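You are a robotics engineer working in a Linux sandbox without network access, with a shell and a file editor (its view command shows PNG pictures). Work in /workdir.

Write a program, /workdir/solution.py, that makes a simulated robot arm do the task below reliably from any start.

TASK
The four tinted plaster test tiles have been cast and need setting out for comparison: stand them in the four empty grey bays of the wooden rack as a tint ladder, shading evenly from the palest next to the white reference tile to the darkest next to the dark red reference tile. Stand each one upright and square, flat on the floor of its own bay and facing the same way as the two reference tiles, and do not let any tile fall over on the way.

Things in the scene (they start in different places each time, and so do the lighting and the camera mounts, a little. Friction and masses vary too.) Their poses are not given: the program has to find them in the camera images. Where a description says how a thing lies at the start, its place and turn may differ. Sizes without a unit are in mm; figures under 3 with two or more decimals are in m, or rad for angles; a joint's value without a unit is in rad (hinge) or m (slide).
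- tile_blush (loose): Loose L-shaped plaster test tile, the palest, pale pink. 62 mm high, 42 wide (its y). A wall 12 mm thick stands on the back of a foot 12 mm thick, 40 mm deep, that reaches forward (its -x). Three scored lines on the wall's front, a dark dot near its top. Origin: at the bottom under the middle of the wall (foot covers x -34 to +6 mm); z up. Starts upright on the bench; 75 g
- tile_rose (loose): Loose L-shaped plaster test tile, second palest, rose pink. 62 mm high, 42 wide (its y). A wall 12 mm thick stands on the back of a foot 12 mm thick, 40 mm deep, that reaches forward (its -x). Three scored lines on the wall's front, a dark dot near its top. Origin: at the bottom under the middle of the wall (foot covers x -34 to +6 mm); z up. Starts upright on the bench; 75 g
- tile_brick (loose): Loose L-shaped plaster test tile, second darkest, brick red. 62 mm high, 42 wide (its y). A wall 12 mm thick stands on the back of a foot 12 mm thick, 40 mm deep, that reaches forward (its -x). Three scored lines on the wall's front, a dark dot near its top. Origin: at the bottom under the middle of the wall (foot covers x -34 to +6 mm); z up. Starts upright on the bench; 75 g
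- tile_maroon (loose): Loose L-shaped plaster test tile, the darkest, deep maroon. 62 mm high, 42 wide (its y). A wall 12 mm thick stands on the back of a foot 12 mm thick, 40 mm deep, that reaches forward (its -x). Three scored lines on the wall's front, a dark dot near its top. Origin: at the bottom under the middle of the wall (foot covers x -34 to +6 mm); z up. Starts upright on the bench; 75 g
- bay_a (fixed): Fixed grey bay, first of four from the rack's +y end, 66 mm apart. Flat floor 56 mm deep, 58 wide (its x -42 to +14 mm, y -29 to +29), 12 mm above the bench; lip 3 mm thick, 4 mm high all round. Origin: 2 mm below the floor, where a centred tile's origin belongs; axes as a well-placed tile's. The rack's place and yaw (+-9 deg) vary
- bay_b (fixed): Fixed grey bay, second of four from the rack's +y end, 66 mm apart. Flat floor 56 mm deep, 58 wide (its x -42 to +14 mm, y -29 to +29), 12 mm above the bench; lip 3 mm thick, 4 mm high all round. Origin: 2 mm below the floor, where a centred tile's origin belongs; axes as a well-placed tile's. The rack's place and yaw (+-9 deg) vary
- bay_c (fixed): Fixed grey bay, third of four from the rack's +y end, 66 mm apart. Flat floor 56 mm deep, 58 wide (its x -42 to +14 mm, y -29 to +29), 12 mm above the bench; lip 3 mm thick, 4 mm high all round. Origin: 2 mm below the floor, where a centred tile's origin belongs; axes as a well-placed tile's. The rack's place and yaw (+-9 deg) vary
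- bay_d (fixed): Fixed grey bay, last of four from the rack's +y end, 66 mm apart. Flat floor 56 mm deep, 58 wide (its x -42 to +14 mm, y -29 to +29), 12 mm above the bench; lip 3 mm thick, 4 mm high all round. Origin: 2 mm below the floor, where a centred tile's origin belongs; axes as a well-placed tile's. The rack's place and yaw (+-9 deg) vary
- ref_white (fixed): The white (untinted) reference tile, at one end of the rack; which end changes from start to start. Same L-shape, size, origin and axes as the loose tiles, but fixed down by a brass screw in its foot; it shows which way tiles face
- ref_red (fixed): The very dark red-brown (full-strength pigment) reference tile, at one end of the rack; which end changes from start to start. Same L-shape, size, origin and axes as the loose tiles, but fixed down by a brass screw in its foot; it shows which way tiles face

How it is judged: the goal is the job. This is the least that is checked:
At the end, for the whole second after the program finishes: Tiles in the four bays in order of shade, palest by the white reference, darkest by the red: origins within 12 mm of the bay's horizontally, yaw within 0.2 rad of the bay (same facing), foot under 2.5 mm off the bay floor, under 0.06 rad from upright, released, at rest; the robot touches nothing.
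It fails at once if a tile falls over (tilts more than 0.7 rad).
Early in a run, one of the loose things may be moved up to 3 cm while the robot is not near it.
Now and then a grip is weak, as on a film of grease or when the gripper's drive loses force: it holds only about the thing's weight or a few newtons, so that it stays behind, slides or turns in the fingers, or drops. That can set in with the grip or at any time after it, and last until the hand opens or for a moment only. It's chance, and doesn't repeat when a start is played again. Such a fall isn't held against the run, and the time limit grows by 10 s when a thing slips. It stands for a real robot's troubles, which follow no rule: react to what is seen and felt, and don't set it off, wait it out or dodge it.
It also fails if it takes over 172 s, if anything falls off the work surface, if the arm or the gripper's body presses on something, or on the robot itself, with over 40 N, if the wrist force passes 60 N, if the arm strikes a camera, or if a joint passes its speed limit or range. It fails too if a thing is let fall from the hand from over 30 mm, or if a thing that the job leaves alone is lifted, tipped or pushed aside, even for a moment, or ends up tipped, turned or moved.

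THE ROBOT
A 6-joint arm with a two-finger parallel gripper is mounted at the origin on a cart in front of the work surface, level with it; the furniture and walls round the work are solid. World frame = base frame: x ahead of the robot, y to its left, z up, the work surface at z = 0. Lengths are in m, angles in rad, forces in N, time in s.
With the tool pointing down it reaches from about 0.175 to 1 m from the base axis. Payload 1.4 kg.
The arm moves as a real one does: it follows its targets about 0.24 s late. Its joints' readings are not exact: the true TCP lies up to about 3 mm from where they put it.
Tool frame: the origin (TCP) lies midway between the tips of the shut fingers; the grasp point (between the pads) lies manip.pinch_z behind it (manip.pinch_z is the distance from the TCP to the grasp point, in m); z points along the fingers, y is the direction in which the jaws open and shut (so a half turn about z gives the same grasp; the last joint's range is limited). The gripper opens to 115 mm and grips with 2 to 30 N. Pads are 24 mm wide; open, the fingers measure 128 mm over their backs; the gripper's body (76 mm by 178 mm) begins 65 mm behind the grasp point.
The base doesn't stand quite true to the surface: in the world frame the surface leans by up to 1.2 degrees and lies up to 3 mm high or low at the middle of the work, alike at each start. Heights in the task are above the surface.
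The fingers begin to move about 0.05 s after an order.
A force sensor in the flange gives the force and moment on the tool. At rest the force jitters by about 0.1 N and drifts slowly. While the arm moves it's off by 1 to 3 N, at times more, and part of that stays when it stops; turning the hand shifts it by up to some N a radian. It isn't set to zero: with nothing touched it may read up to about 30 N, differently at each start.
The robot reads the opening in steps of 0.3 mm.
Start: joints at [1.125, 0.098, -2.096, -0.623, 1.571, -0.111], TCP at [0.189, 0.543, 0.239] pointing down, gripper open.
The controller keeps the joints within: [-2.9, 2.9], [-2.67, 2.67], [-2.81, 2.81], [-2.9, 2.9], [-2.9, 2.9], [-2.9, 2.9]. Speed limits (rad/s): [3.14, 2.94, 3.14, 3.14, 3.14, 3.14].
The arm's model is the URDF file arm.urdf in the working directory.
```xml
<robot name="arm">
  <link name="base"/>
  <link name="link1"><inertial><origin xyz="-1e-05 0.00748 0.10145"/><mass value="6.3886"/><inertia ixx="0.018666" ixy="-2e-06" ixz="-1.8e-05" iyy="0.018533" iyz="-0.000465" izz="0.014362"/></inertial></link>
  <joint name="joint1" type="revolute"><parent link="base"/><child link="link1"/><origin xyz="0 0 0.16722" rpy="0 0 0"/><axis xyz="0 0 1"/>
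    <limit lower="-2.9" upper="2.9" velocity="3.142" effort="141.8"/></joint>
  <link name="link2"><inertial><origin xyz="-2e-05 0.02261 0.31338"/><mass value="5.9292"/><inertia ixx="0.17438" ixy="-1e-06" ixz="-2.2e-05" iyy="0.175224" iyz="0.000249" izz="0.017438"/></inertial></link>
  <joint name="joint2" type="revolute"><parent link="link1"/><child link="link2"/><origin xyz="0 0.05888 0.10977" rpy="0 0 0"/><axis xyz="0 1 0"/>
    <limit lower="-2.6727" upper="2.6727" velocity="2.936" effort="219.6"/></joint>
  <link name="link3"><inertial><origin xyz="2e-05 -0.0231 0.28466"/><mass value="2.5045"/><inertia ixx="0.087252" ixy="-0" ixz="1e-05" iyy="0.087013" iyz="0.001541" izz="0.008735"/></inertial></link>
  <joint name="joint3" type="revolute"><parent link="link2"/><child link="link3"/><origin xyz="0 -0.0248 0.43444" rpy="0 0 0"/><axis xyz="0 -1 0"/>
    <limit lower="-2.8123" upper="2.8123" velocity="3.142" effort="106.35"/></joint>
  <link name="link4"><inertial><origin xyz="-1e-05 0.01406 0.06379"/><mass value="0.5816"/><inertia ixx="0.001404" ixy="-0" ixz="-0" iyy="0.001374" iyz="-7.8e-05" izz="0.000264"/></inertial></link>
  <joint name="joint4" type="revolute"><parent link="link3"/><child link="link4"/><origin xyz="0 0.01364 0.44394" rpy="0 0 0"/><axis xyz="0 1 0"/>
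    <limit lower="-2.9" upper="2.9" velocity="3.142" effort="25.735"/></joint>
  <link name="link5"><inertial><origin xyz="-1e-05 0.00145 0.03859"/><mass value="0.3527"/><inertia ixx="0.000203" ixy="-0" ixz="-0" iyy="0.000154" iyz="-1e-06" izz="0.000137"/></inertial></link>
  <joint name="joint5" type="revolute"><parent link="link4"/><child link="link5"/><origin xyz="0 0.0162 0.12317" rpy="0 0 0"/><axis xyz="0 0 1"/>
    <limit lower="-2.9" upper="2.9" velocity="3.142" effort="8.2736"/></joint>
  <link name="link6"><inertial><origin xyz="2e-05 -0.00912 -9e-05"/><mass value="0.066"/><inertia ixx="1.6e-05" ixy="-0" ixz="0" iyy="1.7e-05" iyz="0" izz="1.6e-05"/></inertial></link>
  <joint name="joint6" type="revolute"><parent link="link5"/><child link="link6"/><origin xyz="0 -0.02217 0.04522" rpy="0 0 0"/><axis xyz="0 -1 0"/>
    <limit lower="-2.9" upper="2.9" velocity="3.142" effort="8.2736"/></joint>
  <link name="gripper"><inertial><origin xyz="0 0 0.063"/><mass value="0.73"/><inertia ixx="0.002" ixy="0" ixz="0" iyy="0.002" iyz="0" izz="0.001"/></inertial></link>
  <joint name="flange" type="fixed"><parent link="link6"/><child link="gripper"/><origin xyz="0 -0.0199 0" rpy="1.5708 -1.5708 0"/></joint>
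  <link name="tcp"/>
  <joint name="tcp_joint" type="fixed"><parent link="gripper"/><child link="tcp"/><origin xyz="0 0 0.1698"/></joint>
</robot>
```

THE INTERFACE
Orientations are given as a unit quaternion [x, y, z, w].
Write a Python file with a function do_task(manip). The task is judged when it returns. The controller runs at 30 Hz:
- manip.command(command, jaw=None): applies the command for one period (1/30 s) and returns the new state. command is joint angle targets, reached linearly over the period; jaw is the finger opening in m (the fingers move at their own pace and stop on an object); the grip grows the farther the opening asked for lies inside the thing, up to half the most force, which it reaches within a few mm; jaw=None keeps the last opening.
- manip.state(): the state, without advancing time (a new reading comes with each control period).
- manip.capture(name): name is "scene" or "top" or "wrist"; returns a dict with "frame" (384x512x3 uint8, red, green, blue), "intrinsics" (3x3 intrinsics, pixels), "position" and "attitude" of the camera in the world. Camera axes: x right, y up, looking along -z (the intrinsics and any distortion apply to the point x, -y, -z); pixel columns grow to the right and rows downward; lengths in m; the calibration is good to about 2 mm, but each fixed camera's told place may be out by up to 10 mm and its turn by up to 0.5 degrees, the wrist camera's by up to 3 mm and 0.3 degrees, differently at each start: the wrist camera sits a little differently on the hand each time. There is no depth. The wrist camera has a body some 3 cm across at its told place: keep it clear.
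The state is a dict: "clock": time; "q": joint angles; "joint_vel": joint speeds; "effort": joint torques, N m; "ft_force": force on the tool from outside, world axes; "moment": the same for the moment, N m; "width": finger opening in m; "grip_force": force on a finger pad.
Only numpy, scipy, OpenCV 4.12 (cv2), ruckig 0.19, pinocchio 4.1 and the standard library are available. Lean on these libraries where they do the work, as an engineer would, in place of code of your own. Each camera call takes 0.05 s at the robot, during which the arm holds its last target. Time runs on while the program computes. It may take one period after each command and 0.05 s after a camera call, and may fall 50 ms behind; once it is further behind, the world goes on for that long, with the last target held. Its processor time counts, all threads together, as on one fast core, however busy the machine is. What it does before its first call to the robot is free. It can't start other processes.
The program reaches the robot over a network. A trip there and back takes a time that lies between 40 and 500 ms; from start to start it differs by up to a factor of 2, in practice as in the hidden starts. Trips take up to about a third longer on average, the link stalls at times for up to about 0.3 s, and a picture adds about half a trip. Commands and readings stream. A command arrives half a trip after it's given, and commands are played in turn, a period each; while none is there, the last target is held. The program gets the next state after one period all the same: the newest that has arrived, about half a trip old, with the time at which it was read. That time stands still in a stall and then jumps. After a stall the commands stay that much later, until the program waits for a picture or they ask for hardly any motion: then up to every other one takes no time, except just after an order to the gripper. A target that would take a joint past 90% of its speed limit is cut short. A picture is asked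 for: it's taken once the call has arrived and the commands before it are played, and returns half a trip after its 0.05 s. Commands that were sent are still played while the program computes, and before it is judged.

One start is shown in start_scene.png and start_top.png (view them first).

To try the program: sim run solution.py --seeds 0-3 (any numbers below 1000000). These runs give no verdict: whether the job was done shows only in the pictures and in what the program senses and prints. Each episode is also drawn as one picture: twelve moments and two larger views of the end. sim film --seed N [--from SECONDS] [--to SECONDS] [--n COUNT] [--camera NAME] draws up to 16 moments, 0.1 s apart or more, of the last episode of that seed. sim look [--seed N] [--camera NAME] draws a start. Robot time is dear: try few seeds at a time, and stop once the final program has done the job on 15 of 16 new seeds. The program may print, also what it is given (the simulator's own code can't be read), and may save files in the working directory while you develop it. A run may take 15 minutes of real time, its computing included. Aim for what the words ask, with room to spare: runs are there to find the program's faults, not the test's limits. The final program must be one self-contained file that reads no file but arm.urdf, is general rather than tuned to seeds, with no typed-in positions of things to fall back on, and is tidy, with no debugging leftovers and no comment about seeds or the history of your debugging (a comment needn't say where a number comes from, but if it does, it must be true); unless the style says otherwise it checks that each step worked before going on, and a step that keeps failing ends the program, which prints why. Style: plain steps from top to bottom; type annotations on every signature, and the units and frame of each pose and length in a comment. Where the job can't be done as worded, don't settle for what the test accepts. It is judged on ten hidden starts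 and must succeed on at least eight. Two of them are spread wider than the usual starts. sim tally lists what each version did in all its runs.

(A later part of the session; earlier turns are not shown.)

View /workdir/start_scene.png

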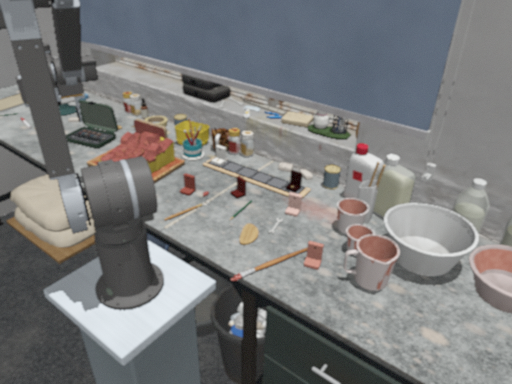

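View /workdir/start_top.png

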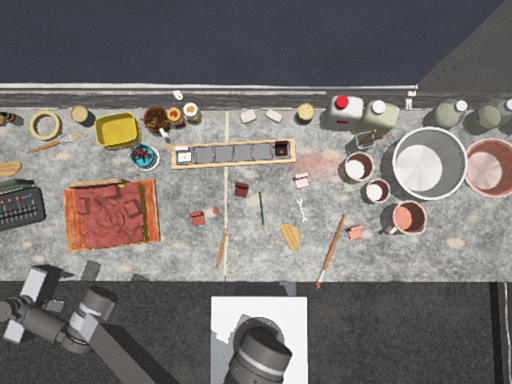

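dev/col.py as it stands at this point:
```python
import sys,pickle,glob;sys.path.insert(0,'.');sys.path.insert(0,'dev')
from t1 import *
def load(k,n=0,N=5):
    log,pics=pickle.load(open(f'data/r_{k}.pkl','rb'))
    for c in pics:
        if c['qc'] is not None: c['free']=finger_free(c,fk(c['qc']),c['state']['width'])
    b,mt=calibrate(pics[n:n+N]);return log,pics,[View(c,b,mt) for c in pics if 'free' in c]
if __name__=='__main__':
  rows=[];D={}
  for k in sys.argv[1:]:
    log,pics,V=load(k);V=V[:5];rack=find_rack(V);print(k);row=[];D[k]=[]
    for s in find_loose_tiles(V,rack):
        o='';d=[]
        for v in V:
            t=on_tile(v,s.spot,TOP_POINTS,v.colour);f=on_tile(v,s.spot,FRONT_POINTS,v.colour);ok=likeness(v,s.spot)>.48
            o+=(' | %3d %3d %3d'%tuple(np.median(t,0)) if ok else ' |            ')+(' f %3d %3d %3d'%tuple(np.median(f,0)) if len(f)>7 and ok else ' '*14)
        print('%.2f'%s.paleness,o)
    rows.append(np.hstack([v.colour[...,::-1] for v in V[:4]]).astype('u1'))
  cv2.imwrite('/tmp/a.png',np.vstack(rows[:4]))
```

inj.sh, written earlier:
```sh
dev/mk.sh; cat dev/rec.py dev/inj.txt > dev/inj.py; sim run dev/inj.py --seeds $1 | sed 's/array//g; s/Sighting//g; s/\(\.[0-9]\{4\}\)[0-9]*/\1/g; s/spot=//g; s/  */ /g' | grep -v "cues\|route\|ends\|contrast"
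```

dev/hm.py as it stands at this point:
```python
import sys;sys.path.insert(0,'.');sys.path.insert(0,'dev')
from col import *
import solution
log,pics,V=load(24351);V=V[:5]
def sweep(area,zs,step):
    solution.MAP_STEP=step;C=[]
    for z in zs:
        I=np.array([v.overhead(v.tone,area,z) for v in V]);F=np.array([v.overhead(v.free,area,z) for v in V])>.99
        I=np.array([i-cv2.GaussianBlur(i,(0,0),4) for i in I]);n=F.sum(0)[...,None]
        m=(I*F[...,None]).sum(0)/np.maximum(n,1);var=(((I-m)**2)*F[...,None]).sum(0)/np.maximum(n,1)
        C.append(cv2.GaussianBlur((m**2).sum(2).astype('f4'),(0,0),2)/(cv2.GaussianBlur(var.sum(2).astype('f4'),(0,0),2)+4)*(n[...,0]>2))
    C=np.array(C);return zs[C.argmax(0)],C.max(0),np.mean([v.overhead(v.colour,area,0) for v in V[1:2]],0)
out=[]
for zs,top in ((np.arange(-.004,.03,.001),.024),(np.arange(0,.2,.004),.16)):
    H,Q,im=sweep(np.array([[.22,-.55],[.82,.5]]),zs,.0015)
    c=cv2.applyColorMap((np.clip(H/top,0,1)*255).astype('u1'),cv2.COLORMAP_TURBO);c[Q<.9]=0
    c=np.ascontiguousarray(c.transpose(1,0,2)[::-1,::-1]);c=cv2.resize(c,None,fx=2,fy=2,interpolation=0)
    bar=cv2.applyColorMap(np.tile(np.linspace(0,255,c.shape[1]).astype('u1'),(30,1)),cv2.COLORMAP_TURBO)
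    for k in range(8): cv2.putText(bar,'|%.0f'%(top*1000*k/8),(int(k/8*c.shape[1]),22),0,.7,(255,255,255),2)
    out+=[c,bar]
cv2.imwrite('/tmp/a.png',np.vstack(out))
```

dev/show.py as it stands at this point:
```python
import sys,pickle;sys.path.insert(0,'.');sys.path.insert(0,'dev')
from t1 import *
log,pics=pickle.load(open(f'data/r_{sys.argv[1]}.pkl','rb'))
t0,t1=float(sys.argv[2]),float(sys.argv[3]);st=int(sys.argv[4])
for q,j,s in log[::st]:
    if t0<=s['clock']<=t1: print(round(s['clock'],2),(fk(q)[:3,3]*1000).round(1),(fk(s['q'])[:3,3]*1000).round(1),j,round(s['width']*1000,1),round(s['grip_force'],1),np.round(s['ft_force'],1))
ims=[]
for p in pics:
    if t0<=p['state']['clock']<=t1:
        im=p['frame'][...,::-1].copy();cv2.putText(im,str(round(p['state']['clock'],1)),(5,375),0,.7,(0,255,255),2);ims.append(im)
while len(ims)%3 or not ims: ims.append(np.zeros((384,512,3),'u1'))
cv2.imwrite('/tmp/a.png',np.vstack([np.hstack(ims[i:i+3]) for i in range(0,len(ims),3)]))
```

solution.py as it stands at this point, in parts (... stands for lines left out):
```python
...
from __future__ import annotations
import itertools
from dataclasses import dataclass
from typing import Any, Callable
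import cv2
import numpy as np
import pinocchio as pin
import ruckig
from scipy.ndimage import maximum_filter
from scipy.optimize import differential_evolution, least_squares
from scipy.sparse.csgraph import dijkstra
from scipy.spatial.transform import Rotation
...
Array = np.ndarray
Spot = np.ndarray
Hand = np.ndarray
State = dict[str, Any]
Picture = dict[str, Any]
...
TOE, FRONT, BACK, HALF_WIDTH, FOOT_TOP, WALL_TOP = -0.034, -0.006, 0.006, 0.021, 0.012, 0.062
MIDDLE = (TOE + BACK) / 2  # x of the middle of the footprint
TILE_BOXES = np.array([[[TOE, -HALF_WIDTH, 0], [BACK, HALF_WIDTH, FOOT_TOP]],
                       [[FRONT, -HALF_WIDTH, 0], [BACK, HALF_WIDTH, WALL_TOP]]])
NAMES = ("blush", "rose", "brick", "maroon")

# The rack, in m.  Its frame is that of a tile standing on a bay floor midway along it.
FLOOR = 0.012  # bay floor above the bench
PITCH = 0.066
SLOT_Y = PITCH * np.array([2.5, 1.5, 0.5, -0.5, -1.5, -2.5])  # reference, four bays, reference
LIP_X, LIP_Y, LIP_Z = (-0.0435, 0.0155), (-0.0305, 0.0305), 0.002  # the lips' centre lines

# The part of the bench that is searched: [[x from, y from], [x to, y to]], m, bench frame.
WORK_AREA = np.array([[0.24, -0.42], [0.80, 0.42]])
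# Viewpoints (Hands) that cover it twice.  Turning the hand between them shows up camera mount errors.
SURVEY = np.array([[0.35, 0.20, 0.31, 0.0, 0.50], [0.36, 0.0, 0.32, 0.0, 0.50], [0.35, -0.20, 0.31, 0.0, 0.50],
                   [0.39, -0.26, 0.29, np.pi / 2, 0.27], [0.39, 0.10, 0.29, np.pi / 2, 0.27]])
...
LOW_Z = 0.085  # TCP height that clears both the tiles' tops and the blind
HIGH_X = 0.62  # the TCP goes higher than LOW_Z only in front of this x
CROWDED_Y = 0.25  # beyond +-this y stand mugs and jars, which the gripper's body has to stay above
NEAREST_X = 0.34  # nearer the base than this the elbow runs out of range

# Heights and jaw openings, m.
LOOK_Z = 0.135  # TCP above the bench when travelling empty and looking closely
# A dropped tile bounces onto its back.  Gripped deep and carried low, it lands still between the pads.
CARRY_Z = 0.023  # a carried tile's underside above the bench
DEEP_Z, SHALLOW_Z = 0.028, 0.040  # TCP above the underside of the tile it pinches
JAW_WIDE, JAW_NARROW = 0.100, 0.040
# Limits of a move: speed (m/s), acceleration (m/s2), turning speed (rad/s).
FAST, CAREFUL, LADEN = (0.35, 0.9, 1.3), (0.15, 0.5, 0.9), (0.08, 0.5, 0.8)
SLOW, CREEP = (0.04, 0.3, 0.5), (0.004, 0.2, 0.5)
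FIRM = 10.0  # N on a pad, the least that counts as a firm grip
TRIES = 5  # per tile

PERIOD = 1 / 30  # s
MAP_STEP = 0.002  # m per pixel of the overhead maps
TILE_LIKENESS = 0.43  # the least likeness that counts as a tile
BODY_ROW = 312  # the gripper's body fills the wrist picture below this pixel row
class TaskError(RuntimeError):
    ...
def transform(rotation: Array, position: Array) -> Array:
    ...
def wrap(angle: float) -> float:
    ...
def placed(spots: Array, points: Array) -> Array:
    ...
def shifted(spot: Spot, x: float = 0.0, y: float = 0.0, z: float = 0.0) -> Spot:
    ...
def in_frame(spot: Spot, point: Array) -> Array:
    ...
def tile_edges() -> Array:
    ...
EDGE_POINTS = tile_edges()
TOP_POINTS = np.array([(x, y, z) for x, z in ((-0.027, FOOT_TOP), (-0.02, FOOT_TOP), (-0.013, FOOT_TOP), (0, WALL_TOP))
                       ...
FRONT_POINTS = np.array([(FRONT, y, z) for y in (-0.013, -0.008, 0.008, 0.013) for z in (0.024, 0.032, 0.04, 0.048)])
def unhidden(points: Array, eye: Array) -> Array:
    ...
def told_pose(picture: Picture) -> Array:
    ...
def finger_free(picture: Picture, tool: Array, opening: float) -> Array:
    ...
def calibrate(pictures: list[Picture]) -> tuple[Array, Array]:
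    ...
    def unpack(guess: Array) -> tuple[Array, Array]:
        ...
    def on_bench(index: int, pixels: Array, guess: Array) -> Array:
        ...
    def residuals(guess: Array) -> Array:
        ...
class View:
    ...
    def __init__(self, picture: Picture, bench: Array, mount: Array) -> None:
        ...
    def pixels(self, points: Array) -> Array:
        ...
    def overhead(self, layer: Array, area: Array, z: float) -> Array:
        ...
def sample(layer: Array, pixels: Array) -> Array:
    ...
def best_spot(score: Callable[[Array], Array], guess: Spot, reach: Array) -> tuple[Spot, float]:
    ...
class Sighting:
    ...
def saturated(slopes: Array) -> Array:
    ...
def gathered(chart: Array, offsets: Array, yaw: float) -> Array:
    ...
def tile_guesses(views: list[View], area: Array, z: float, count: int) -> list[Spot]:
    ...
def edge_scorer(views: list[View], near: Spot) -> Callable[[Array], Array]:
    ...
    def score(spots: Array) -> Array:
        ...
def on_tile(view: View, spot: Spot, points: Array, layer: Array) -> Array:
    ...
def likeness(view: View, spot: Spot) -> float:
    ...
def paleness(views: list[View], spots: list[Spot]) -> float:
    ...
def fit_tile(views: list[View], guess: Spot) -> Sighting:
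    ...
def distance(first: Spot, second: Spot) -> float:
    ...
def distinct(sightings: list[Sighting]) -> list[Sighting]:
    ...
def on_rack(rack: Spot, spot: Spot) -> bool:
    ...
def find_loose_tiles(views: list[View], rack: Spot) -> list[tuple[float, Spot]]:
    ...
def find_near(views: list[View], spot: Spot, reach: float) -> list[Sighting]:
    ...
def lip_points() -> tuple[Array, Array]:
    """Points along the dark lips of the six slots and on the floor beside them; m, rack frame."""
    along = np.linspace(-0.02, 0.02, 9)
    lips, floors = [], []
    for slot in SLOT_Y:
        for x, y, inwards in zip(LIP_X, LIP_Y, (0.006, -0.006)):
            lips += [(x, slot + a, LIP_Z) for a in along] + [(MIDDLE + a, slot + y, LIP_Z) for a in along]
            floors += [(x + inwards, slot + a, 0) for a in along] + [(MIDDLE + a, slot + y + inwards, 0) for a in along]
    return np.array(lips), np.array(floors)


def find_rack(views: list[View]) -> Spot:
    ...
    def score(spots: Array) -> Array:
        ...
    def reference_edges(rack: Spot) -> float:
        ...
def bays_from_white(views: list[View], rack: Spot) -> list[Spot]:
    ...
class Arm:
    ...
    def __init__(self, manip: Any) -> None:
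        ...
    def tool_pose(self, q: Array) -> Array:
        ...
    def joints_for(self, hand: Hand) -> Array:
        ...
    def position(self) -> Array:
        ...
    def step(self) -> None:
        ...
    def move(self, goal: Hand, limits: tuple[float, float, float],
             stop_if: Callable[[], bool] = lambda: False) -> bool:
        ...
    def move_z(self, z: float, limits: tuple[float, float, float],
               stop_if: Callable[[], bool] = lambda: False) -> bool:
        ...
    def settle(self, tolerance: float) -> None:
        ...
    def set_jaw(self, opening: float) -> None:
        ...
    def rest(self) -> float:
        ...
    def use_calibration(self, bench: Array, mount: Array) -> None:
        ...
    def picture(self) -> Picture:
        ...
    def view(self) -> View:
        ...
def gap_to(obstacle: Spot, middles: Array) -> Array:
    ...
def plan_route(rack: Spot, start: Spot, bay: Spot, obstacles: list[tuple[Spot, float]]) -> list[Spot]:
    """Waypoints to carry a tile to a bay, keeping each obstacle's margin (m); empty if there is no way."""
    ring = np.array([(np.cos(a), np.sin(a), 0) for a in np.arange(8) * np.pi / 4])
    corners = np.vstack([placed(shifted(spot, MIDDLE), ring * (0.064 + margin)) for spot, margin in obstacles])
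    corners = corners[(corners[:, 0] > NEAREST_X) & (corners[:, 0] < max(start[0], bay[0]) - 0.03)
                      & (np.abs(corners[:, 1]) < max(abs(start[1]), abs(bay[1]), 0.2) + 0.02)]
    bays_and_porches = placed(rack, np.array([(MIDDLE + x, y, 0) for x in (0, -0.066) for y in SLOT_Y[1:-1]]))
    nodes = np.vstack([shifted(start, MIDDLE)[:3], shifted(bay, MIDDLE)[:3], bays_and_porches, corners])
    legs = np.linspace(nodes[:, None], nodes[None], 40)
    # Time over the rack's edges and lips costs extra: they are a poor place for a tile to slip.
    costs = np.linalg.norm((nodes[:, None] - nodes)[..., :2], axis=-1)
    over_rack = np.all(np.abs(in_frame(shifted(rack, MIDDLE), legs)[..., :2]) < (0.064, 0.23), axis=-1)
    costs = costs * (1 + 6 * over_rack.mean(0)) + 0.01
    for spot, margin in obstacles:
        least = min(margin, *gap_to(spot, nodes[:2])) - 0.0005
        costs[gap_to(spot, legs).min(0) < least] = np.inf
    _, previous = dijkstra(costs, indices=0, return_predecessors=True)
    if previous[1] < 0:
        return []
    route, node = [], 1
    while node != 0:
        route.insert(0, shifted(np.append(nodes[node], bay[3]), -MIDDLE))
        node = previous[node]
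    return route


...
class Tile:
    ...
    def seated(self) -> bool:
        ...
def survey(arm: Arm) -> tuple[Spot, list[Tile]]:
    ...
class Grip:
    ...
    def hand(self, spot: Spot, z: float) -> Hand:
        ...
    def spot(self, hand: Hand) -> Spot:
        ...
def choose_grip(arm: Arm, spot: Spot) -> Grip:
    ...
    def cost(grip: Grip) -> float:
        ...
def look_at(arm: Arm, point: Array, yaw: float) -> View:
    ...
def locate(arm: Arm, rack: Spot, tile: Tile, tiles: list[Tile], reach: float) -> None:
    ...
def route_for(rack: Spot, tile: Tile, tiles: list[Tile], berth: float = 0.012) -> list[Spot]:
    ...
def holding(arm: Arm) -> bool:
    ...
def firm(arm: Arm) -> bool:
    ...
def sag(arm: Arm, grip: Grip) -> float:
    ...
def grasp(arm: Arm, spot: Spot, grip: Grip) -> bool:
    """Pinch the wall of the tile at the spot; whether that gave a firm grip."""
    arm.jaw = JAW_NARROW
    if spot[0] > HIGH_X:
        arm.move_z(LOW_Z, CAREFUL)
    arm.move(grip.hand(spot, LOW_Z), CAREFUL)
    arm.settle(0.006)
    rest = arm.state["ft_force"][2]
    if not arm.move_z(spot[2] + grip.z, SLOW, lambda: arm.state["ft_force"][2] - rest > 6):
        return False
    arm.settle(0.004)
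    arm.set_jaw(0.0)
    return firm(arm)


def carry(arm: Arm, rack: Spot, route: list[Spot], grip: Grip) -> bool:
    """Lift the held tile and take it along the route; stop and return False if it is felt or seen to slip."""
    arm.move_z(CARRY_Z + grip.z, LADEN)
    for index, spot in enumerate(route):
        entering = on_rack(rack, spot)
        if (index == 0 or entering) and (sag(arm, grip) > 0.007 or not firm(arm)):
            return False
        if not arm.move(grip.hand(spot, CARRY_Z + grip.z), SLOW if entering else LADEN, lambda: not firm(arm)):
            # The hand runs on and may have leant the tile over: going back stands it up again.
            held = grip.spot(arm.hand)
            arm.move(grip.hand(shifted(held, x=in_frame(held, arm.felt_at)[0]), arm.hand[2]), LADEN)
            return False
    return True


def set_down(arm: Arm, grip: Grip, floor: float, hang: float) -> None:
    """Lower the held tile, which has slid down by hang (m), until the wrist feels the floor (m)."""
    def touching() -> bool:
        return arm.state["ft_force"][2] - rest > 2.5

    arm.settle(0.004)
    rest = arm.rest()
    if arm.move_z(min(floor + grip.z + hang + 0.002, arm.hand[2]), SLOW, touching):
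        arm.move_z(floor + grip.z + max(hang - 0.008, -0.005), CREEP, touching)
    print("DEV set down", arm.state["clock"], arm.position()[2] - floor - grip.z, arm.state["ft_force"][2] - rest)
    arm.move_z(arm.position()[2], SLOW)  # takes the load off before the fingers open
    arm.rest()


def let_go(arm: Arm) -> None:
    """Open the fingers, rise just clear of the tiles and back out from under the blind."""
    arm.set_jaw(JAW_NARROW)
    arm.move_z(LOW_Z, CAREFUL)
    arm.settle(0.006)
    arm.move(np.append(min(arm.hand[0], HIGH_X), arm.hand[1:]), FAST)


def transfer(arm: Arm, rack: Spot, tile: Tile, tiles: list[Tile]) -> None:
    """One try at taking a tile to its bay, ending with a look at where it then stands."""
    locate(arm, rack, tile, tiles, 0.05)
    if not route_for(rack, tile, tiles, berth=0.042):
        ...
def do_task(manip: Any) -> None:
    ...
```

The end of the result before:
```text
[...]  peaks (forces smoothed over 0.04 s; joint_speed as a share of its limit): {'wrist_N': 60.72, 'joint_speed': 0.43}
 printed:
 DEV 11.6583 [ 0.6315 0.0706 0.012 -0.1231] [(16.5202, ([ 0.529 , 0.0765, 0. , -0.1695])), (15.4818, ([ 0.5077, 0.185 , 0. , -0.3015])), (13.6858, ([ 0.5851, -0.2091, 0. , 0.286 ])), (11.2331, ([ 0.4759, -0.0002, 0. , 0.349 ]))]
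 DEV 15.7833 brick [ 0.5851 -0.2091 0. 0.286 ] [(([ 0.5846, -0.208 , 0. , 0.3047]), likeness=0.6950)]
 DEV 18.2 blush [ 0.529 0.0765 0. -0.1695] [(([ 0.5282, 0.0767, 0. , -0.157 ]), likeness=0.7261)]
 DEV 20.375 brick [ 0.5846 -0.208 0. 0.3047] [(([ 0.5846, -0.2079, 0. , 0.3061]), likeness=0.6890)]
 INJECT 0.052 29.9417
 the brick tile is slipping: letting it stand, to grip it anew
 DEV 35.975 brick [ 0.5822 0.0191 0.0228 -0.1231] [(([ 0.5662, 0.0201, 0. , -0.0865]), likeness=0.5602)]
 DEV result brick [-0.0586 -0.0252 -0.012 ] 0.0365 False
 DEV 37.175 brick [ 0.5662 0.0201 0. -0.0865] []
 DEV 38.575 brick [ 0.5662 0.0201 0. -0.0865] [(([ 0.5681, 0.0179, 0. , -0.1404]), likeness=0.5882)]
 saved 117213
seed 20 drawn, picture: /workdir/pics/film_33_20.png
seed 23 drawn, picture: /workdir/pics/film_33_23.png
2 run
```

```bash
cd /workdir; python3 - <<'E'
s=open('solution.py').read()
def rep(a,b,n=1):
    global s
    assert s.count(a)>=1,a
    s=s.replace(a,b)
def between(a,b,new):
    global s
    i=s.index(a);j=s.index(b,i);s=s[:i]+new+s[j:]
rep("JAW_WIDE, JAW_NARROW = 0.100, 0.040","JAW_WIDE, JAW_NARROW = 0.100, 0.052")
rep("for x in (0, -0.066)","for x in (0, PORCH_X)")
rep("LIP_X, LIP_Y","PORCH_X = -0.075  # a tile standing here, in front of a bay, is clear of the rack\nLIP_X, LIP_Y")
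between("    arm.settle(0.006)\n    rest = arm.state","    arm.set_jaw(0.0)",'''    arm.settle(0.006)
    rest = arm.rest()
    # Feel just below the wall's top first: going straight down, a finger landing on it would press too hard.
    for z, limits in ((WALL_TOP - 0.005, CAREFUL), (grip.z, SLOW)):
        arm.move_z(spot[2] + z, limits, lambda: arm.state["ft_force"][2] - rest > 6)
        arm.settle(0.004)
        if arm.state["ft_force"][2] - rest > 4:
            return False
''')
between("            # The hand runs on and may","def set_down",'''            steady(arm, rack, grip, entering)
            return False
    return True


''')
rep("def carry(",'''def steady(arm: Arm, rack: Spot, grip: Grip, entering: bool) -> None:
    """After a slip under way, draw the tile, still between the fingers, to where it can stand flat."""
    held = grip.spot(arm.hand)
    depth = in_frame(rack, held)[0]
    if not entering:
        shift = in_frame(held, arm.felt_at)[0]  # the hand ran on and may have leant the tile over
    elif depth > -0.012:
        shift = -depth  # nearly there: on into the bay
    else:
        shift = PORCH_X - depth  # back off the rack's edge
    if arm.state["width"] > (BACK - FRONT) / 2:
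        arm.move(grip.hand(shifted(held, x=shift), arm.hand[2]), SLOW)


def carry(''')
open('solution.py','w').write(s)
E
bash dev/inj.sh 23 | grep -v "sag\|set down"; sed -i 's/^DIST=.*/DIST=[[0.022,0.062,0.03,0.12],[0.022,0.062,0.03,0.12]]/' dev/inj.txt;  bash dev/inj.sh 25 | grep -v "sag\|set down"
```

```text
seed 23: stopped at 0.00 s: the program stopped with an error, or used up its computing time (0.0 s)
 peaks (forces smoothed over 0.04 s; joint_speed as a share of its limit): {'wrist_N': 0.0, 'joint_speed': 0.0}
 printed:
 Traceback (most recent call last):
 File "/workdir/dev/inj.py", line 424
 for x, y, inwards in zip(PORCH_X = -0.075 # a tile standing here, in front of a bay, is clear of the rack
 ^^^^^^^^^^^^^^^^^^^^^^^^^^^^^^^^^^^^^^^^^^^^^^^^^^^^^^^^^^^^^^^^^^^^^^^
 SyntaxError: invalid syntax. Perhaps you forgot a comma?
1 run
seed 25: stopped at 0.00 s: the program stopped with an error, or used up its computing time (0.0 s)
 peaks (forces smoothed over 0.04 s; joint_speed as a share of its limit): {'wrist_N': 0.0, 'joint_speed': 0.0}
 printed:
 Traceback (most recent call last):
 File "/workdir/dev/inj.py", line 424
 for x, y, inwards in zip(PORCH_X = -0.075 # a tile standing here, in front of a bay, is clear of the rack
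 ^^^^^^^^^^^^^^^^^^^^^^^^^^^^^^^^^^^^^^^^^^^^^^^^^^^^^^^^^^^^^^^^^^^^^^^
 SyntaxError: invalid syntax. Perhaps you forgot a comma?
1 run
```

```bash
cd /workdir; python3 - <<'E'
s=open('solution.py').read()
s=s.replace("zip(PORCH_X = -0.075  # a tile standing here, in front of a bay, is clear of the rack\nLIP_X","zip(LIP_X")
open('solution.py','w').write(s)
E
python3 -c "import solution" && { bash dev/inj.sh 25 | grep -v "sag\|set down"; sed -i 's/^DIST=.*/DIST=[[0.052,0.06,0.045,0.036]]*2/' dev/inj.txt;  bash dev/inj.sh 23 | grep -v "sag\|set down"; }
```

```text
seed 25: ran (172.49 s, 4.83 s of it while the program computed)
 peaks (forces smoothed over 0.04 s; joint_speed as a share of its limit): {'wrist_N': 14.16, 'joint_speed': 0.54}
 printed:
 DEV 12.3 [ 0.6665 -0.0196 0.012 -0.0462] [(16.5436, ([ 0.554 , -0.0303, 0. , -0.2035])), (15.4782, ([ 0.5088, -0.1517, 0. , -0.0982])), (13.1688, ([ 0.33 , -0.3424, 0. , -0.5944])), (10.8042, ([ 0.3622, 0.249 , 0. , -0.0886]))]
 DEV 15.5083 blush [ 0.554 -0.0303 0. -0.2035] [(([ 0.5526, -0.0291, 0. , -0.1495]), likeness=0.6890)]
 INJECT 0.022 24.5667
 the blush tile is slipping: letting it stand, to grip it anew
 DEV 32.0917 blush [ 0.6619 -0.1185 0.0196 -0.0462] [(([ 0.6632, -0.1184, 0.012 , -0.0359]), likeness=0.6912)]
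 DEV result blush [0.0013 0.0001 0. ] 0.0102 True
 DEV 34.0833 rose [ 0.5088 -0.1517 0. -0.0982] [(([ 0.5085, -0.1506, 0. , -0.0985]), likeness=0.7383)]
 INJECT 0.062 42.5583
 the rose tile is slipping: letting it stand, to grip it anew
 DEV 53.0667 rose [ 0.59 -0.0491 0.0241 -0.0462] [(([ 0.5786, -0.0479, 0. , -0.0355]), likeness=0.7420)]
 DEV result rose [-0.0865 0.0007 -0.012 ] 0.0107 False
 DEV 54.4167 rose [ 0.5786 -0.0479 0. -0.0355] [(([ 0.5785, -0.0481, 0. , -0.0355]), likeness=0.7340)]
 DEV 69.3333 rose [ 0.665 -0.0526 0.0118 -0.0462] [(([ 0.6668, -0.0525, 0.012 , -0.0336]), likeness=0.7096)]
 DEV result rose [0.0018 0.0001 0. ] 0.0125 True
 DEV 73.4667 maroon [ 0.3622 0.249 0. -0.0886] [(([ 0.3463, 0.2687, 0. , -0.1089]), likeness=0.6849)]
 INJECT 0.03 84.45
 the maroon tile is slipping: letting it stand, to grip it anew
 DEV 92.925 maroon [ 0.5961 0.0828 0.0072 -0.0462] [(([ 0.5979, 0.0822, 0. , -0.0578]), likeness=0.6895)]
 DEV result maroon [-0.0732 -0.0005 -0.012 ] -0.0116 False
 DEV 93.8083 maroon [ 0.5979 0.0822 0. -0.0578] [(([ 0.598 , 0.0824, 0. , -0.0456]), likeness=0.6867)]
 DEV 107.825 maroon [ 0.671 0.0793 0.0119 -0.0462] [(([ 0.673 , 0.0791, 0.012 , -0.0581]), likeness=0.6582)]
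 DEV result maroon [ 0.0019 -0.0001 0. ] -0.0119 True
 DEV 110.575 brick [ 0.33 -0.3424 0. -0.5944] [(([ 0.3303, -0.3423, 0. , -0.6033]), likeness=0.7276)]
 INJECT 0.12 120.1333
 the brick tile is slipping: letting it stand, to grip it anew
 DEV 127.5 brick [ 0.5512 0.0092 0.0201 -0.0613] [(([ 0.5502, -0.0058, 0. , -0.0582]), likeness=0.7321)]
 DEV result brick [-0.1168 -0.0245 -0.012 ] -0.0119 False
 DEV 128.7 brick [ 0.5502 -0.0058 0. -0.0582] [(([ 0.5501, -0.0056, 0. , -0.0755]), likeness=0.7213)]
 the brick tile is slipping: letting it stand, to grip it anew
 DEV 141.1417 brick [ 0.5501 -0.0056 0.0149 -0.0755] [(([ 0.5506, -0.0058, 0. , -0.0884]), likeness=0.7168)]
 DEV result brick [-0.1164 -0.0246 -0.012 ] -0.0422 False
 DEV 142.1917 brick [ 0.5506 -0.0058 0. -0.0884] [(([ 0.5507, -0.0058, 0. , -0.0906]), likeness=0.7162)]
 the brick tile is slipping: letting it stand, to grip it anew
 DEV 154.3333 brick [ 0.5507 -0.0058 -0.0016 -0.0906] [(([ 0.5513, -0.0062, 0. , -0.1058]), likeness=0.7211)]
 DEV result brick [-0.1157 -0.025 -0.012 ] -0.0596 False
 DEV 155.3833 brick [ 0.5513 -0.0062 0. -0.1058] [(([ 0.5513, -0.0063, 0. , -0.1062]), likeness=0.7209)]
 DEV 170.9917 brick [ 0.668 0.0134 0.0118 -0.0462] [(([ 0.6702, 0.0131, 0.012 , -0.0582]), likeness=0.7210)]
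 DEV result brick [ 0.0022 -0.0002 0. ] -0.0120 True
 all four tiles stand in their bays
 saved 9702
seed 25 drawn, picture: /workdir/pics/film_36_25.png
1 run
seed 23: ran (152.91 s, 4.34 s of it while the program computed)
 peaks (forces smoothed over 0.04 s; joint_speed as a share of its limit): {'wrist_N': 19.22, 'joint_speed': 0.44}
 printed:
 DEV 11.625 [ 0.6315 0.0706 0.012 -0.1231] [(16.5202, ([ 0.529 , 0.0765, 0. , -0.1695])), (15.4818, ([ 0.5077, 0.185 , 0. , -0.3015])), (13.6858, ([ 0.5851, -0.2091, 0. , 0.286 ])), (11.2331, ([ 0.4759, -0.0002, 0. , 0.349 ]))]
 DEV 15.2417 brick [ 0.5851 -0.2091 0. 0.286 ] [(([ 0.5846, -0.208 , 0. , 0.3013]), likeness=0.6873)]
 DEV 17.4833 blush [ 0.529 0.0765 0. -0.1695] [(([ 0.5282, 0.0769, 0. , -0.1568]), likeness=0.7229)]
 DEV 19.7417 brick [ 0.5846 -0.208 0. 0.3013] [(([ 0.5846, -0.208 , 0. , 0.3047]), likeness=0.6830)]
 INJECT 0.052 30.0083
 the brick tile is slipping: letting it stand, to grip it anew
 DEV 37.775 brick [ 0.5507 0.0285 0.0072 -0.1231] [(([ 0.5522, 0.0281, 0. , -0.1165]), likeness=0.7258)]
 DEV result brick [-0.0735 -0.0189 -0.012 ] 0.0066 False
 DEV 38.625 brick [ 0.5522 0.0281 0. -0.1165] [(([ 0.5522, 0.0282, 0. , -0.1176]), likeness=0.7199)]
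 DEV 52.8417 brick [ 0.6274 0.0379 0.0111 -0.1231] [(([ 0.6279, 0.038 , 0.012 , -0.1193]), likeness=0.7644)]
 DEV result brick [0.0004 0.0002 0. ] 0.0037 True
 DEV 54.5333 blush [ 0.5282 0.0769 0. -0.1568] [(([ 0.5281, 0.0769, 0. , -0.1582]), likeness=0.7269)]
 INJECT 0.06 62.425
 the blush tile is slipping: letting it stand, to grip it anew
 DEV 69.4583 blush [ 0.5682 0.1697 0.0123 -0.1231] [(([ 0.5695, 0.1691, 0. , -0.1227]), likeness=0.7246)]
 DEV result blush [-0.0736 -0.0088 -0.012 ] 0.0004 False
 DEV 70.1667 blush [ 0.5695 0.1691 0. -0.1227] [(([ 0.5696, 0.1693, 0. , -0.1277]), likeness=0.7237)]
 DEV 84.2 blush [ 0.6436 0.1689 0.0123 -0.1231] [(([ 0.6453, 0.1684, 0.012 , -0.1412]), likeness=0.6815)]
 DEV result blush [ 0.0017 -0.0002 0. ] -0.0181 True
 DEV 88.325 rose [ 0.5077 0.185 0. -0.3015] [(([ 0.5065, 0.1846, 0. , -0.2986]), likeness=0.7639)]
 the rose tile is slipping: letting it stand, to grip it anew
 DEV 102.5417 rose [ 0.5113 0.1374 0.004 -0.1687] [(([ 0.5127, 0.1373, 0. , -0.1834]), likeness=0.7461)]
 DEV result rose [-0.1261 0.0186 -0.012 ] -0.0603 False
 DEV 103.5 rose [ 0.5127 0.1373 0. -0.1834] [(([ 0.5127, 0.1374, 0. , -0.1823]), likeness=0.7465)]
 DEV 118.55 rose [ 0.6355 0.1034 0.012 -0.1231] [(([ 0.6372, 0.1025, 0.012 , -0.1328]), likeness=0.7183)]
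 DEV result rose [ 0.0018 -0.0007 0. ] -0.0096 True
 DEV 120.425 maroon [ 0.4759 -0.0002 0. 0.349 ] [(([ 0.4763, -0.0005, 0. , 0.3844]), likeness=0.7106)]
 INJECT 0.036 129.0
 the maroon tile is slipping: letting it stand, to grip it anew
 DEV 136.9917 maroon [ 0.5447 -0.0211 0.0072 -0.046 ] [(([ 0.5465, -0.021 , 0. , -0.0571]), likeness=0.7118)]
 DEV result maroon [-0.0731 -0.0024 -0.012 ] 0.0660 False
 DEV 137.9083 maroon [ 0.5465 -0.021 0. -0.0571] [(([ 0.5464, -0.0209, 0. , -0.0568]), likeness=0.7051)]
 DEV 151.3833 maroon [ 0.6193 -0.0276 0.0119 -0.1231] [(([ 0.6211, -0.0281, 0.012 , -0.1377]), likeness=0.6826)]
 DEV result maroon [ 0.0018 -0.0002 0. ] -0.0145 True
 all four tiles stand in their bays
 saved 117213
seed 23 drawn, picture: /workdir/pics/film_37_23.png
1 run
```

```bash
cd /workdir; python3 dev/show.py 117213 93 99 4; echo;  python3 dev/show.py 9702 132 137.5 4; python3 dev/show.py 9702 128 163 4000; python3 - <<'E'
import sys;sys.path.insert(0,'.');sys.path.insert(0,'dev')
from col import *
ims=[]
for k in (9702,117213):
    log,pics,V=load(k);b,mt=calibrate(pics[:5])
    for p,v in zip(pics,V):
        if abs(p['state']['width']-.012)<.002:
            T=np.linalg.inv(b)@fk(p['qc']);yaw=np.arctan2(T[1,0],T[0,0]);spot=np.array([*T[:2,3],CARRY_Z,yaw-np.sign(yaw)*np.pi/2]);v.free[:]=1
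            spots = np.array([shifted(spot, x=x, z=-z) for z in np.arange(-0.004, CARRY_Z, 0.0005) for x in np.arange(-0.003, 0.0031, 0.0005)])
            sc=edge_scorer([v],spot)(spots);z=(spot[2]-spots[sc.argmax(),2])*1000;print(k,round(p['state']['clock'],1),round(z,1),sc.max().round(2),round(p['state']['grip_force'],1))
            if abs(z)>4 and p['state']['grip_force']>10:
                im=cv2.resize(v.colour.astype('u1')[...,::-1],None,fx=2,fy=2);draw(im,v,spot);ims.append(im[330:730,360:680])
cv2.imwrite('/tmp/a.png',np.hstack(ims[:6]))
E
```

View /tmp/a.png

```text
93.03 [506.5 184.1  44. ] [506.6 184.3  34.2] 0.0 12.1 15.0 [-21.    4.3  -0.6]
93.16 [506.5 184.   53.7] [506.6 184.3  34.2] 0.0 12.1 15.0 [-20.5   4.6  -1.7]
93.28 [506.5 183.9  57. ] [506.1 184.2  36.4] 0.0 12.1 15.0 [-20.3   5.8  -2.9]
93.43 [506.5 183.9  57.1] [506.8 184.3  46.4] 0.0 12.1 15.0 [-20.5   5.   -2.6]
93.58 [506.5 183.9  57.1] [507.5 184.5  54.9] 0.0 12.1 15.0 [-21.    5.   -2.2]
93.7 [506.5 183.9  57.1] [507.  184.4  56.7] 0.0 12.1 15.0 [-20.6   4.8  -2.7]
94.07 [507.  183.3  57.1] [506.3 184.2  56.6] 0.0 12.1 15.0 [-20.6   4.9  -1.8]
94.22 [512.1 176.6  57. ] [506.4 184.1  56.9] 0.0 12.1 15.0 [-20.5   5.   -1.9]
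94.35 [520.1 166.   56.8] [506.6 183.6  56.9] 0.0 12.1 15.0 [-20.8   5.   -2.9]
94.48 [528.2 155.4  56.7] [508.6 180.3  57.2] 0.0 12.1 15.0 [-20.9   5.3  -2.5]
94.62 [536.3 144.7  56.5] [515.2 172.8  57.7] 0.0 12.1 15.0 [-21.5   4.4  -2.1]
94.75 [543.9 134.7  56.4] [522.7 163.   57.2] 0.0 12.1 15.0 [-21.3   4.5  -2.5]
94.86 [546.9 130.7  56.3] [529.  154.6  57. ] 0.0 12.1 15.0 [-20.1   5.2  -2.9]
94.86 [546.8 130.6  56.3] [529.  154.6  57. ] 0.0 12.1 15.0 [-20.1   5.2  -2.9]
95.15 [544.  131.1  56.3] [543.7 135.2  56.7] 0.0 12.1 15.0 [-20.2   4.8  -3. ]
95.28 [538.8 132.   56.3] [545.2 132.7  56.3] 0.0 12.1 15.0 [-20.9   3.7  -2.5]
95.42 [533.5 132.9  56.4] [546.1 131.6  56.4] 0.0 12.1 15.0 [-20.5   3.9  -2.3]
95.54 [528.1 133.8  56.4] [546.2 131.3  56.3] 0.0 12.1 15.0 [-20.1   4.3  -2.3]
95.67 [522.8 134.7  56.4] [543.3 131.   55.6] 0.0 12.1 15.0 [-20.4   4.8  -2.2]
95.82 [517.5 135.6  56.4] [537.9 131.5  55.7] 0.0 12.1 15.0 [-20.1   3.7  -3.1]
95.94 [512.6 136.5  56.4] [533.3 132.6  56.2] 0.0 12.1 15.0 [-20.2   4.3  -2.8]
96.08 [511.3 136.7  56.4] [527.9 133.8  56.4] 0.0 12.1 15.0 [-20.2   4.1  -2.4]
96.22 [511.3 136.7  56.4] [522.5 134.8  56.4] 0.0 12.1 15.0 [-20.3   3.8  -2.5]
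96.34 [511.3 136.7  56.4] [517.6 135.6  56.4] 0.0 12.1 15.0 [-20.4   3.5  -1.9]
96.49 [511.3 136.7  56.4] [513.3 136.3  56.4] 0.0 12.1 15.0 [-20.5   3.8  -2.3]
96.85 [511.3 136.7  56.4] [511.6 136.6  56.4] 0.0 12.1 15.0 [-20.6   3.9  -2.4]
96.96 [511.3 136.7  56.4] [511.4 136.7  56.4] 0.0 12.1 15.0 [-20.6   3.6  -2.4]
97.12 [511.3 136.7  54.6] [511.4 136.7  56.4] 0.0 12.1 15.0 [-20.7   3.7  -2.5]
97.26 [511.3 136.8  49.6] [511.4 136.7  56.4] 0.0 12.1 15.0 [-20.7   3.6  -2.4]
97.39 [511.3 136.9  44.3] [511.8 136.8  56.6] 0.0 12.1 15.0 [-20.8   3.9  -2.8]
97.5 [511.3 136.9  39.6] [511.9 136.8  54.6] 0.0 12.1 15.0 [-20.4   3.6  -2.9]
97.64 [511.3 136.9  38.4] [511.  136.8  48.8] 0.0 12.1 15.0 [-20.9   4.3  -2.6]
97.78 [511.3 136.9  38.2] [510.6 136.7  43.2] 0.0 12.1 15.0 [-21.1   4.   -2.9]
97.92 [511.3 136.9  37.7] [510.8 136.8  39.7] 0.0 12.1 15.0 [-20.5   4.2  -3.1]
98.06 [511.3 136.9  37.2] [511.1 136.9  38.7] 0.0 12.1 15.0 [-20.7   4.1  -2.2]
98.17 [511.3 137.   36.6] [511.4 137.   38.5] 0.0 12.1 15.0 [-20.8   3.7  -2.3]
98.33 [511.3 137.   36.1] [511.4 137.   37.8] 0.0 12.1 15.0 [-20.5   3.8  -2.4]
98.46 [511.3 137.   35.6] [511.7 137.   37.4] 0.0 12.1 15.0 [-21.2   3.6   0.9]
98.59 [511.3 137.   35.4] [512.2 137.1  37.4] 0.0 12.1 15.0 [-21.9   3.9   5.4]
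98.72 [511.3 137.   36.2] [512.8 137.1  37.4] 0.0 12.1 15.0 [-22.5   3.5   8.1]
98.83 [511.3 136.9  37.4] [513.1 137.2  37.3] 0.0 12.1 15.1 [-22.3   3.7  10. ]
98.97 [511.3 136.9  37.4] [513.2 137.2  37.3] 0.0 12.1 15.1 [-22.6   3.8   9.2]
99.0 [511.3 136.9  37.4] [513.2 137.2  37.3] 0.052 12.1 15.1 [-22.5   3.8   9.3]

132.02 [550.1  -6.   34.2] [549.9  -6.2  49.6] 0.052 51.9 0.0 [ 1.7 -6.4  0.7]
132.14 [550.1  -5.9  30. ] [549.5  -6.   44.5] 0.052 51.9 0.0 [ 1.4 -7.   0.9]
132.26 [550.1  -5.9  29.4] [549.6  -6.   40.1] 0.052 51.9 0.0 [ 1.1 -6.3  0.7]
132.26 [550.1  -5.9  29.4] [549.6  -6.   40.1] 0.052 51.9 0.0 [ 1.1 -6.3  0.7]
132.55 [550.1  -5.9  29.4] [549.8  -5.9  30.7] 0.052 51.9 0.0 [ 1.1 -6.5  0.7]
132.68 [550.1  -5.9  29.4] [550.   -5.9  29.9] 0.0 51.9 0.0 [ 1.1 -6.4  0.8]
132.82 [550.1  -5.9  29.4] [550.3  -5.9  29.9] 0.0 51.7 0.0 [ 1.  -6.6  0.9]
132.95 [550.1  -5.9  29.4] [550.3  -5.9  29.7] 0.0 36.2 0.0 [ 1.  -6.5  0.9]
133.08 [550.1  -5.9  29.4] [550.2  -5.9  29.5] 0.0 15.2 0.0 [ 1.1 -6.6  1. ]
133.22 [550.1  -5.9  29.6] [550.3  -5.9  29.5] 0.0 12.1 15.0 [ 1.1 -6.4  1.6]
133.35 [550.1  -6.   34.4] [550.3  -5.9  29.5] 0.0 12.1 4.5 [ 1.1 -6.9  1.2]
133.47 [550.2  -6.1  44.6] [550.2  -5.9  29.5] 0.0 12.1 3.3 [ 1.2 -6.6  1. ]
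133.62 [550.2  -6.2  51.6] [549.8  -5.9  30. ] 0.0 12.1 3.2 [ 1.3 -6.6  0.3]
133.74 [550.2  -6.2  52.4] [550.1  -5.9  35.6] 0.0 12.1 3.2 [ 0.1 -6.2 -0.3]
133.88 [550.2  -6.2  52.4] [550.8  -6.   45.3] 0.0 12.1 3.2 [ 1.2 -6.2  0.4]
134.01 [550.2  -6.2  52.4] [551.2  -6.   51.3] 0.0 12.1 3.2 [ 1.7 -6.3 -0.5]
134.75 [550.2  -6.2  52.4] [550.   -6.1  52.2] 0.0 12.1 3.2 [ 1.2 -6.5 -0.3]
134.86 [550.2  -6.2  52.4] [550.   -6.1  52.3] 0.0 12.1 3.2 [ 1.1 -6.6 -0.4]
135.02 [550.2  -6.2  52.3] [550.   -6.2  52.3] 0.0 12.1 3.2 [ 1.1 -6.6 -0.2]
135.16 [550.2  -6.2  51.8] [550.   -6.2  52.3] 0.0 12.1 3.2 [ 0.9 -6.4 -0.4]
135.27 [550.2  -6.2  51.2] [550.1  -6.2  52.3] 0.0 12.1 3.2 [ 1.2 -6.3 -0.3]
135.39 [550.2  -6.2  50.7] [550.   -6.2  52.3] 0.0 12.1 3.2 [ 1.1 -6.6 -0.4]
135.56 [550.2  -6.2  50.2] [550.2  -6.2  52.4] 0.0 12.1 3.2 [ 1.2 -6.8  0.1]
135.68 [550.2  -6.2  49.6] [550.3  -6.2  51.9] 0.0 12.1 3.2 [ 1.5 -6.5  0.7]
135.82 [550.2  -6.1  49.1] [550.1  -6.2  50.8] 0.0 12.1 3.2 [ 1.3 -6.8  0.7]
135.96 [550.2  -6.1  48.6] [550.   -6.2  50.1] 0.0 12.1 3.2 [ 1.5 -6.9  0.8]
136.08 [550.2  -6.1  48. ] [550.   -6.2  49.6] 0.0 12.1 3.2 [ 1.1 -6.8  0.6]
136.2 [550.2  -6.1  47.5] [550.   -6.2  49.1] 0.0 12.1 3.2 [ 1.  -6.9  0.3]
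136.35 [550.2  -6.1  47. ] [550.1  -6.2  48.5] 0.0 12.1 3.2 [ 1.  -6.9  0.3]
136.49 [550.2  -6.1  46.4] [550.1  -6.2  48. ] 0.0 12.1 3.2 [ 0.8 -6.5  0.6]
136.61 [550.2  -6.1  45.9] [550.1  -6.2  47.6] 0.0 12.1 3.2 [ 1.3 -7.   0.5]
136.73 [550.2  -6.1  45.4] [550.1  -6.2  47.1] 0.0 12.1 3.2 [ 1.  -6.7  0.4]
136.89 [550.2  -6.1  44.8] [550.1  -6.2  46.4] 0.0 12.1 3.2 [ 1.3 -6.7  0.7]
137.03 [550.2  -6.1  44.3] [550.1  -6.2  45.9] 0.0 12.1 3.2 [ 1.  -6.6  0.5]
137.15 [550.2  -6.1  43.8] [550.2  -6.2  45.4] 0.0 12.1 3.2 [ 1.2 -6.6  0.7]
137.25 [550.2  -6.1  43.2] [550.2  -6.2  45. ] 0.0 12.1 3.2 [ 1.3 -6.7  0.5]
137.42 [550.2  -6.1  42.9] [550.1  -6.2  44.3] 0.0 12.1 3.2 [ 1.1 -6.5  0.8]
148.18 [550.7  -6.4  52.4] [550.6  -6.3  52.3] 0.0 12.1 8.9 [ 1.2 -6.2 -0.5]
9702 21.1 1.0 0.66 15.0
9702 23.1 0.5 0.66 15.0
9702 26.1 8.5 0.71 3.6
9702 39.9 1.5 0.7 15.0
9702 42.1 -1.0 0.67 15.0
9702 46.3 22.5 0.53 13.9
9702 60.2 1.5 0.7 15.0
9702 79.2 -0.5 0.62 15.0
9702 83.2 -2.0 0.65 15.0
9702 87.5 6.5 0.66 3.5
9702 99.3 -1.0 0.61 15.0
9702 116.1 0.0 0.66 15.0
9702 122.6 19.5 0.4 0.3
9702 134.4 22.0 0.71 3.2
9702 134.7 21.5 0.71 3.2
9702 147.8 -0.5 0.66 8.9
9702 148.1 -1.0 0.66 8.9
9702 161.1 -1.0 0.65 15.0
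117213 25.1 2.0 0.65 15.0
117213 29.7 -0.5 0.69 15.0
117213 32.3 6.5 0.68 3.6
117213 44.4 1.0 0.67 15.0
117213 60.2 0.0 0.71 15.0
117213 62.2 -3.0 0.64 15.0
117213 64.5 10.0 0.69 3.6
117213 75.7 -0.5 0.69 15.0
117213 94.0 -0.5 0.72 15.0
117213 96.8 3.0 0.73 15.0
117213 109.0 0.0 0.72 15.0
117213 126.2 -1.0 0.5 15.0
117213 131.7 5.0 0.63 3.6
117213 143.4 -0.5 0.63 15.0
```

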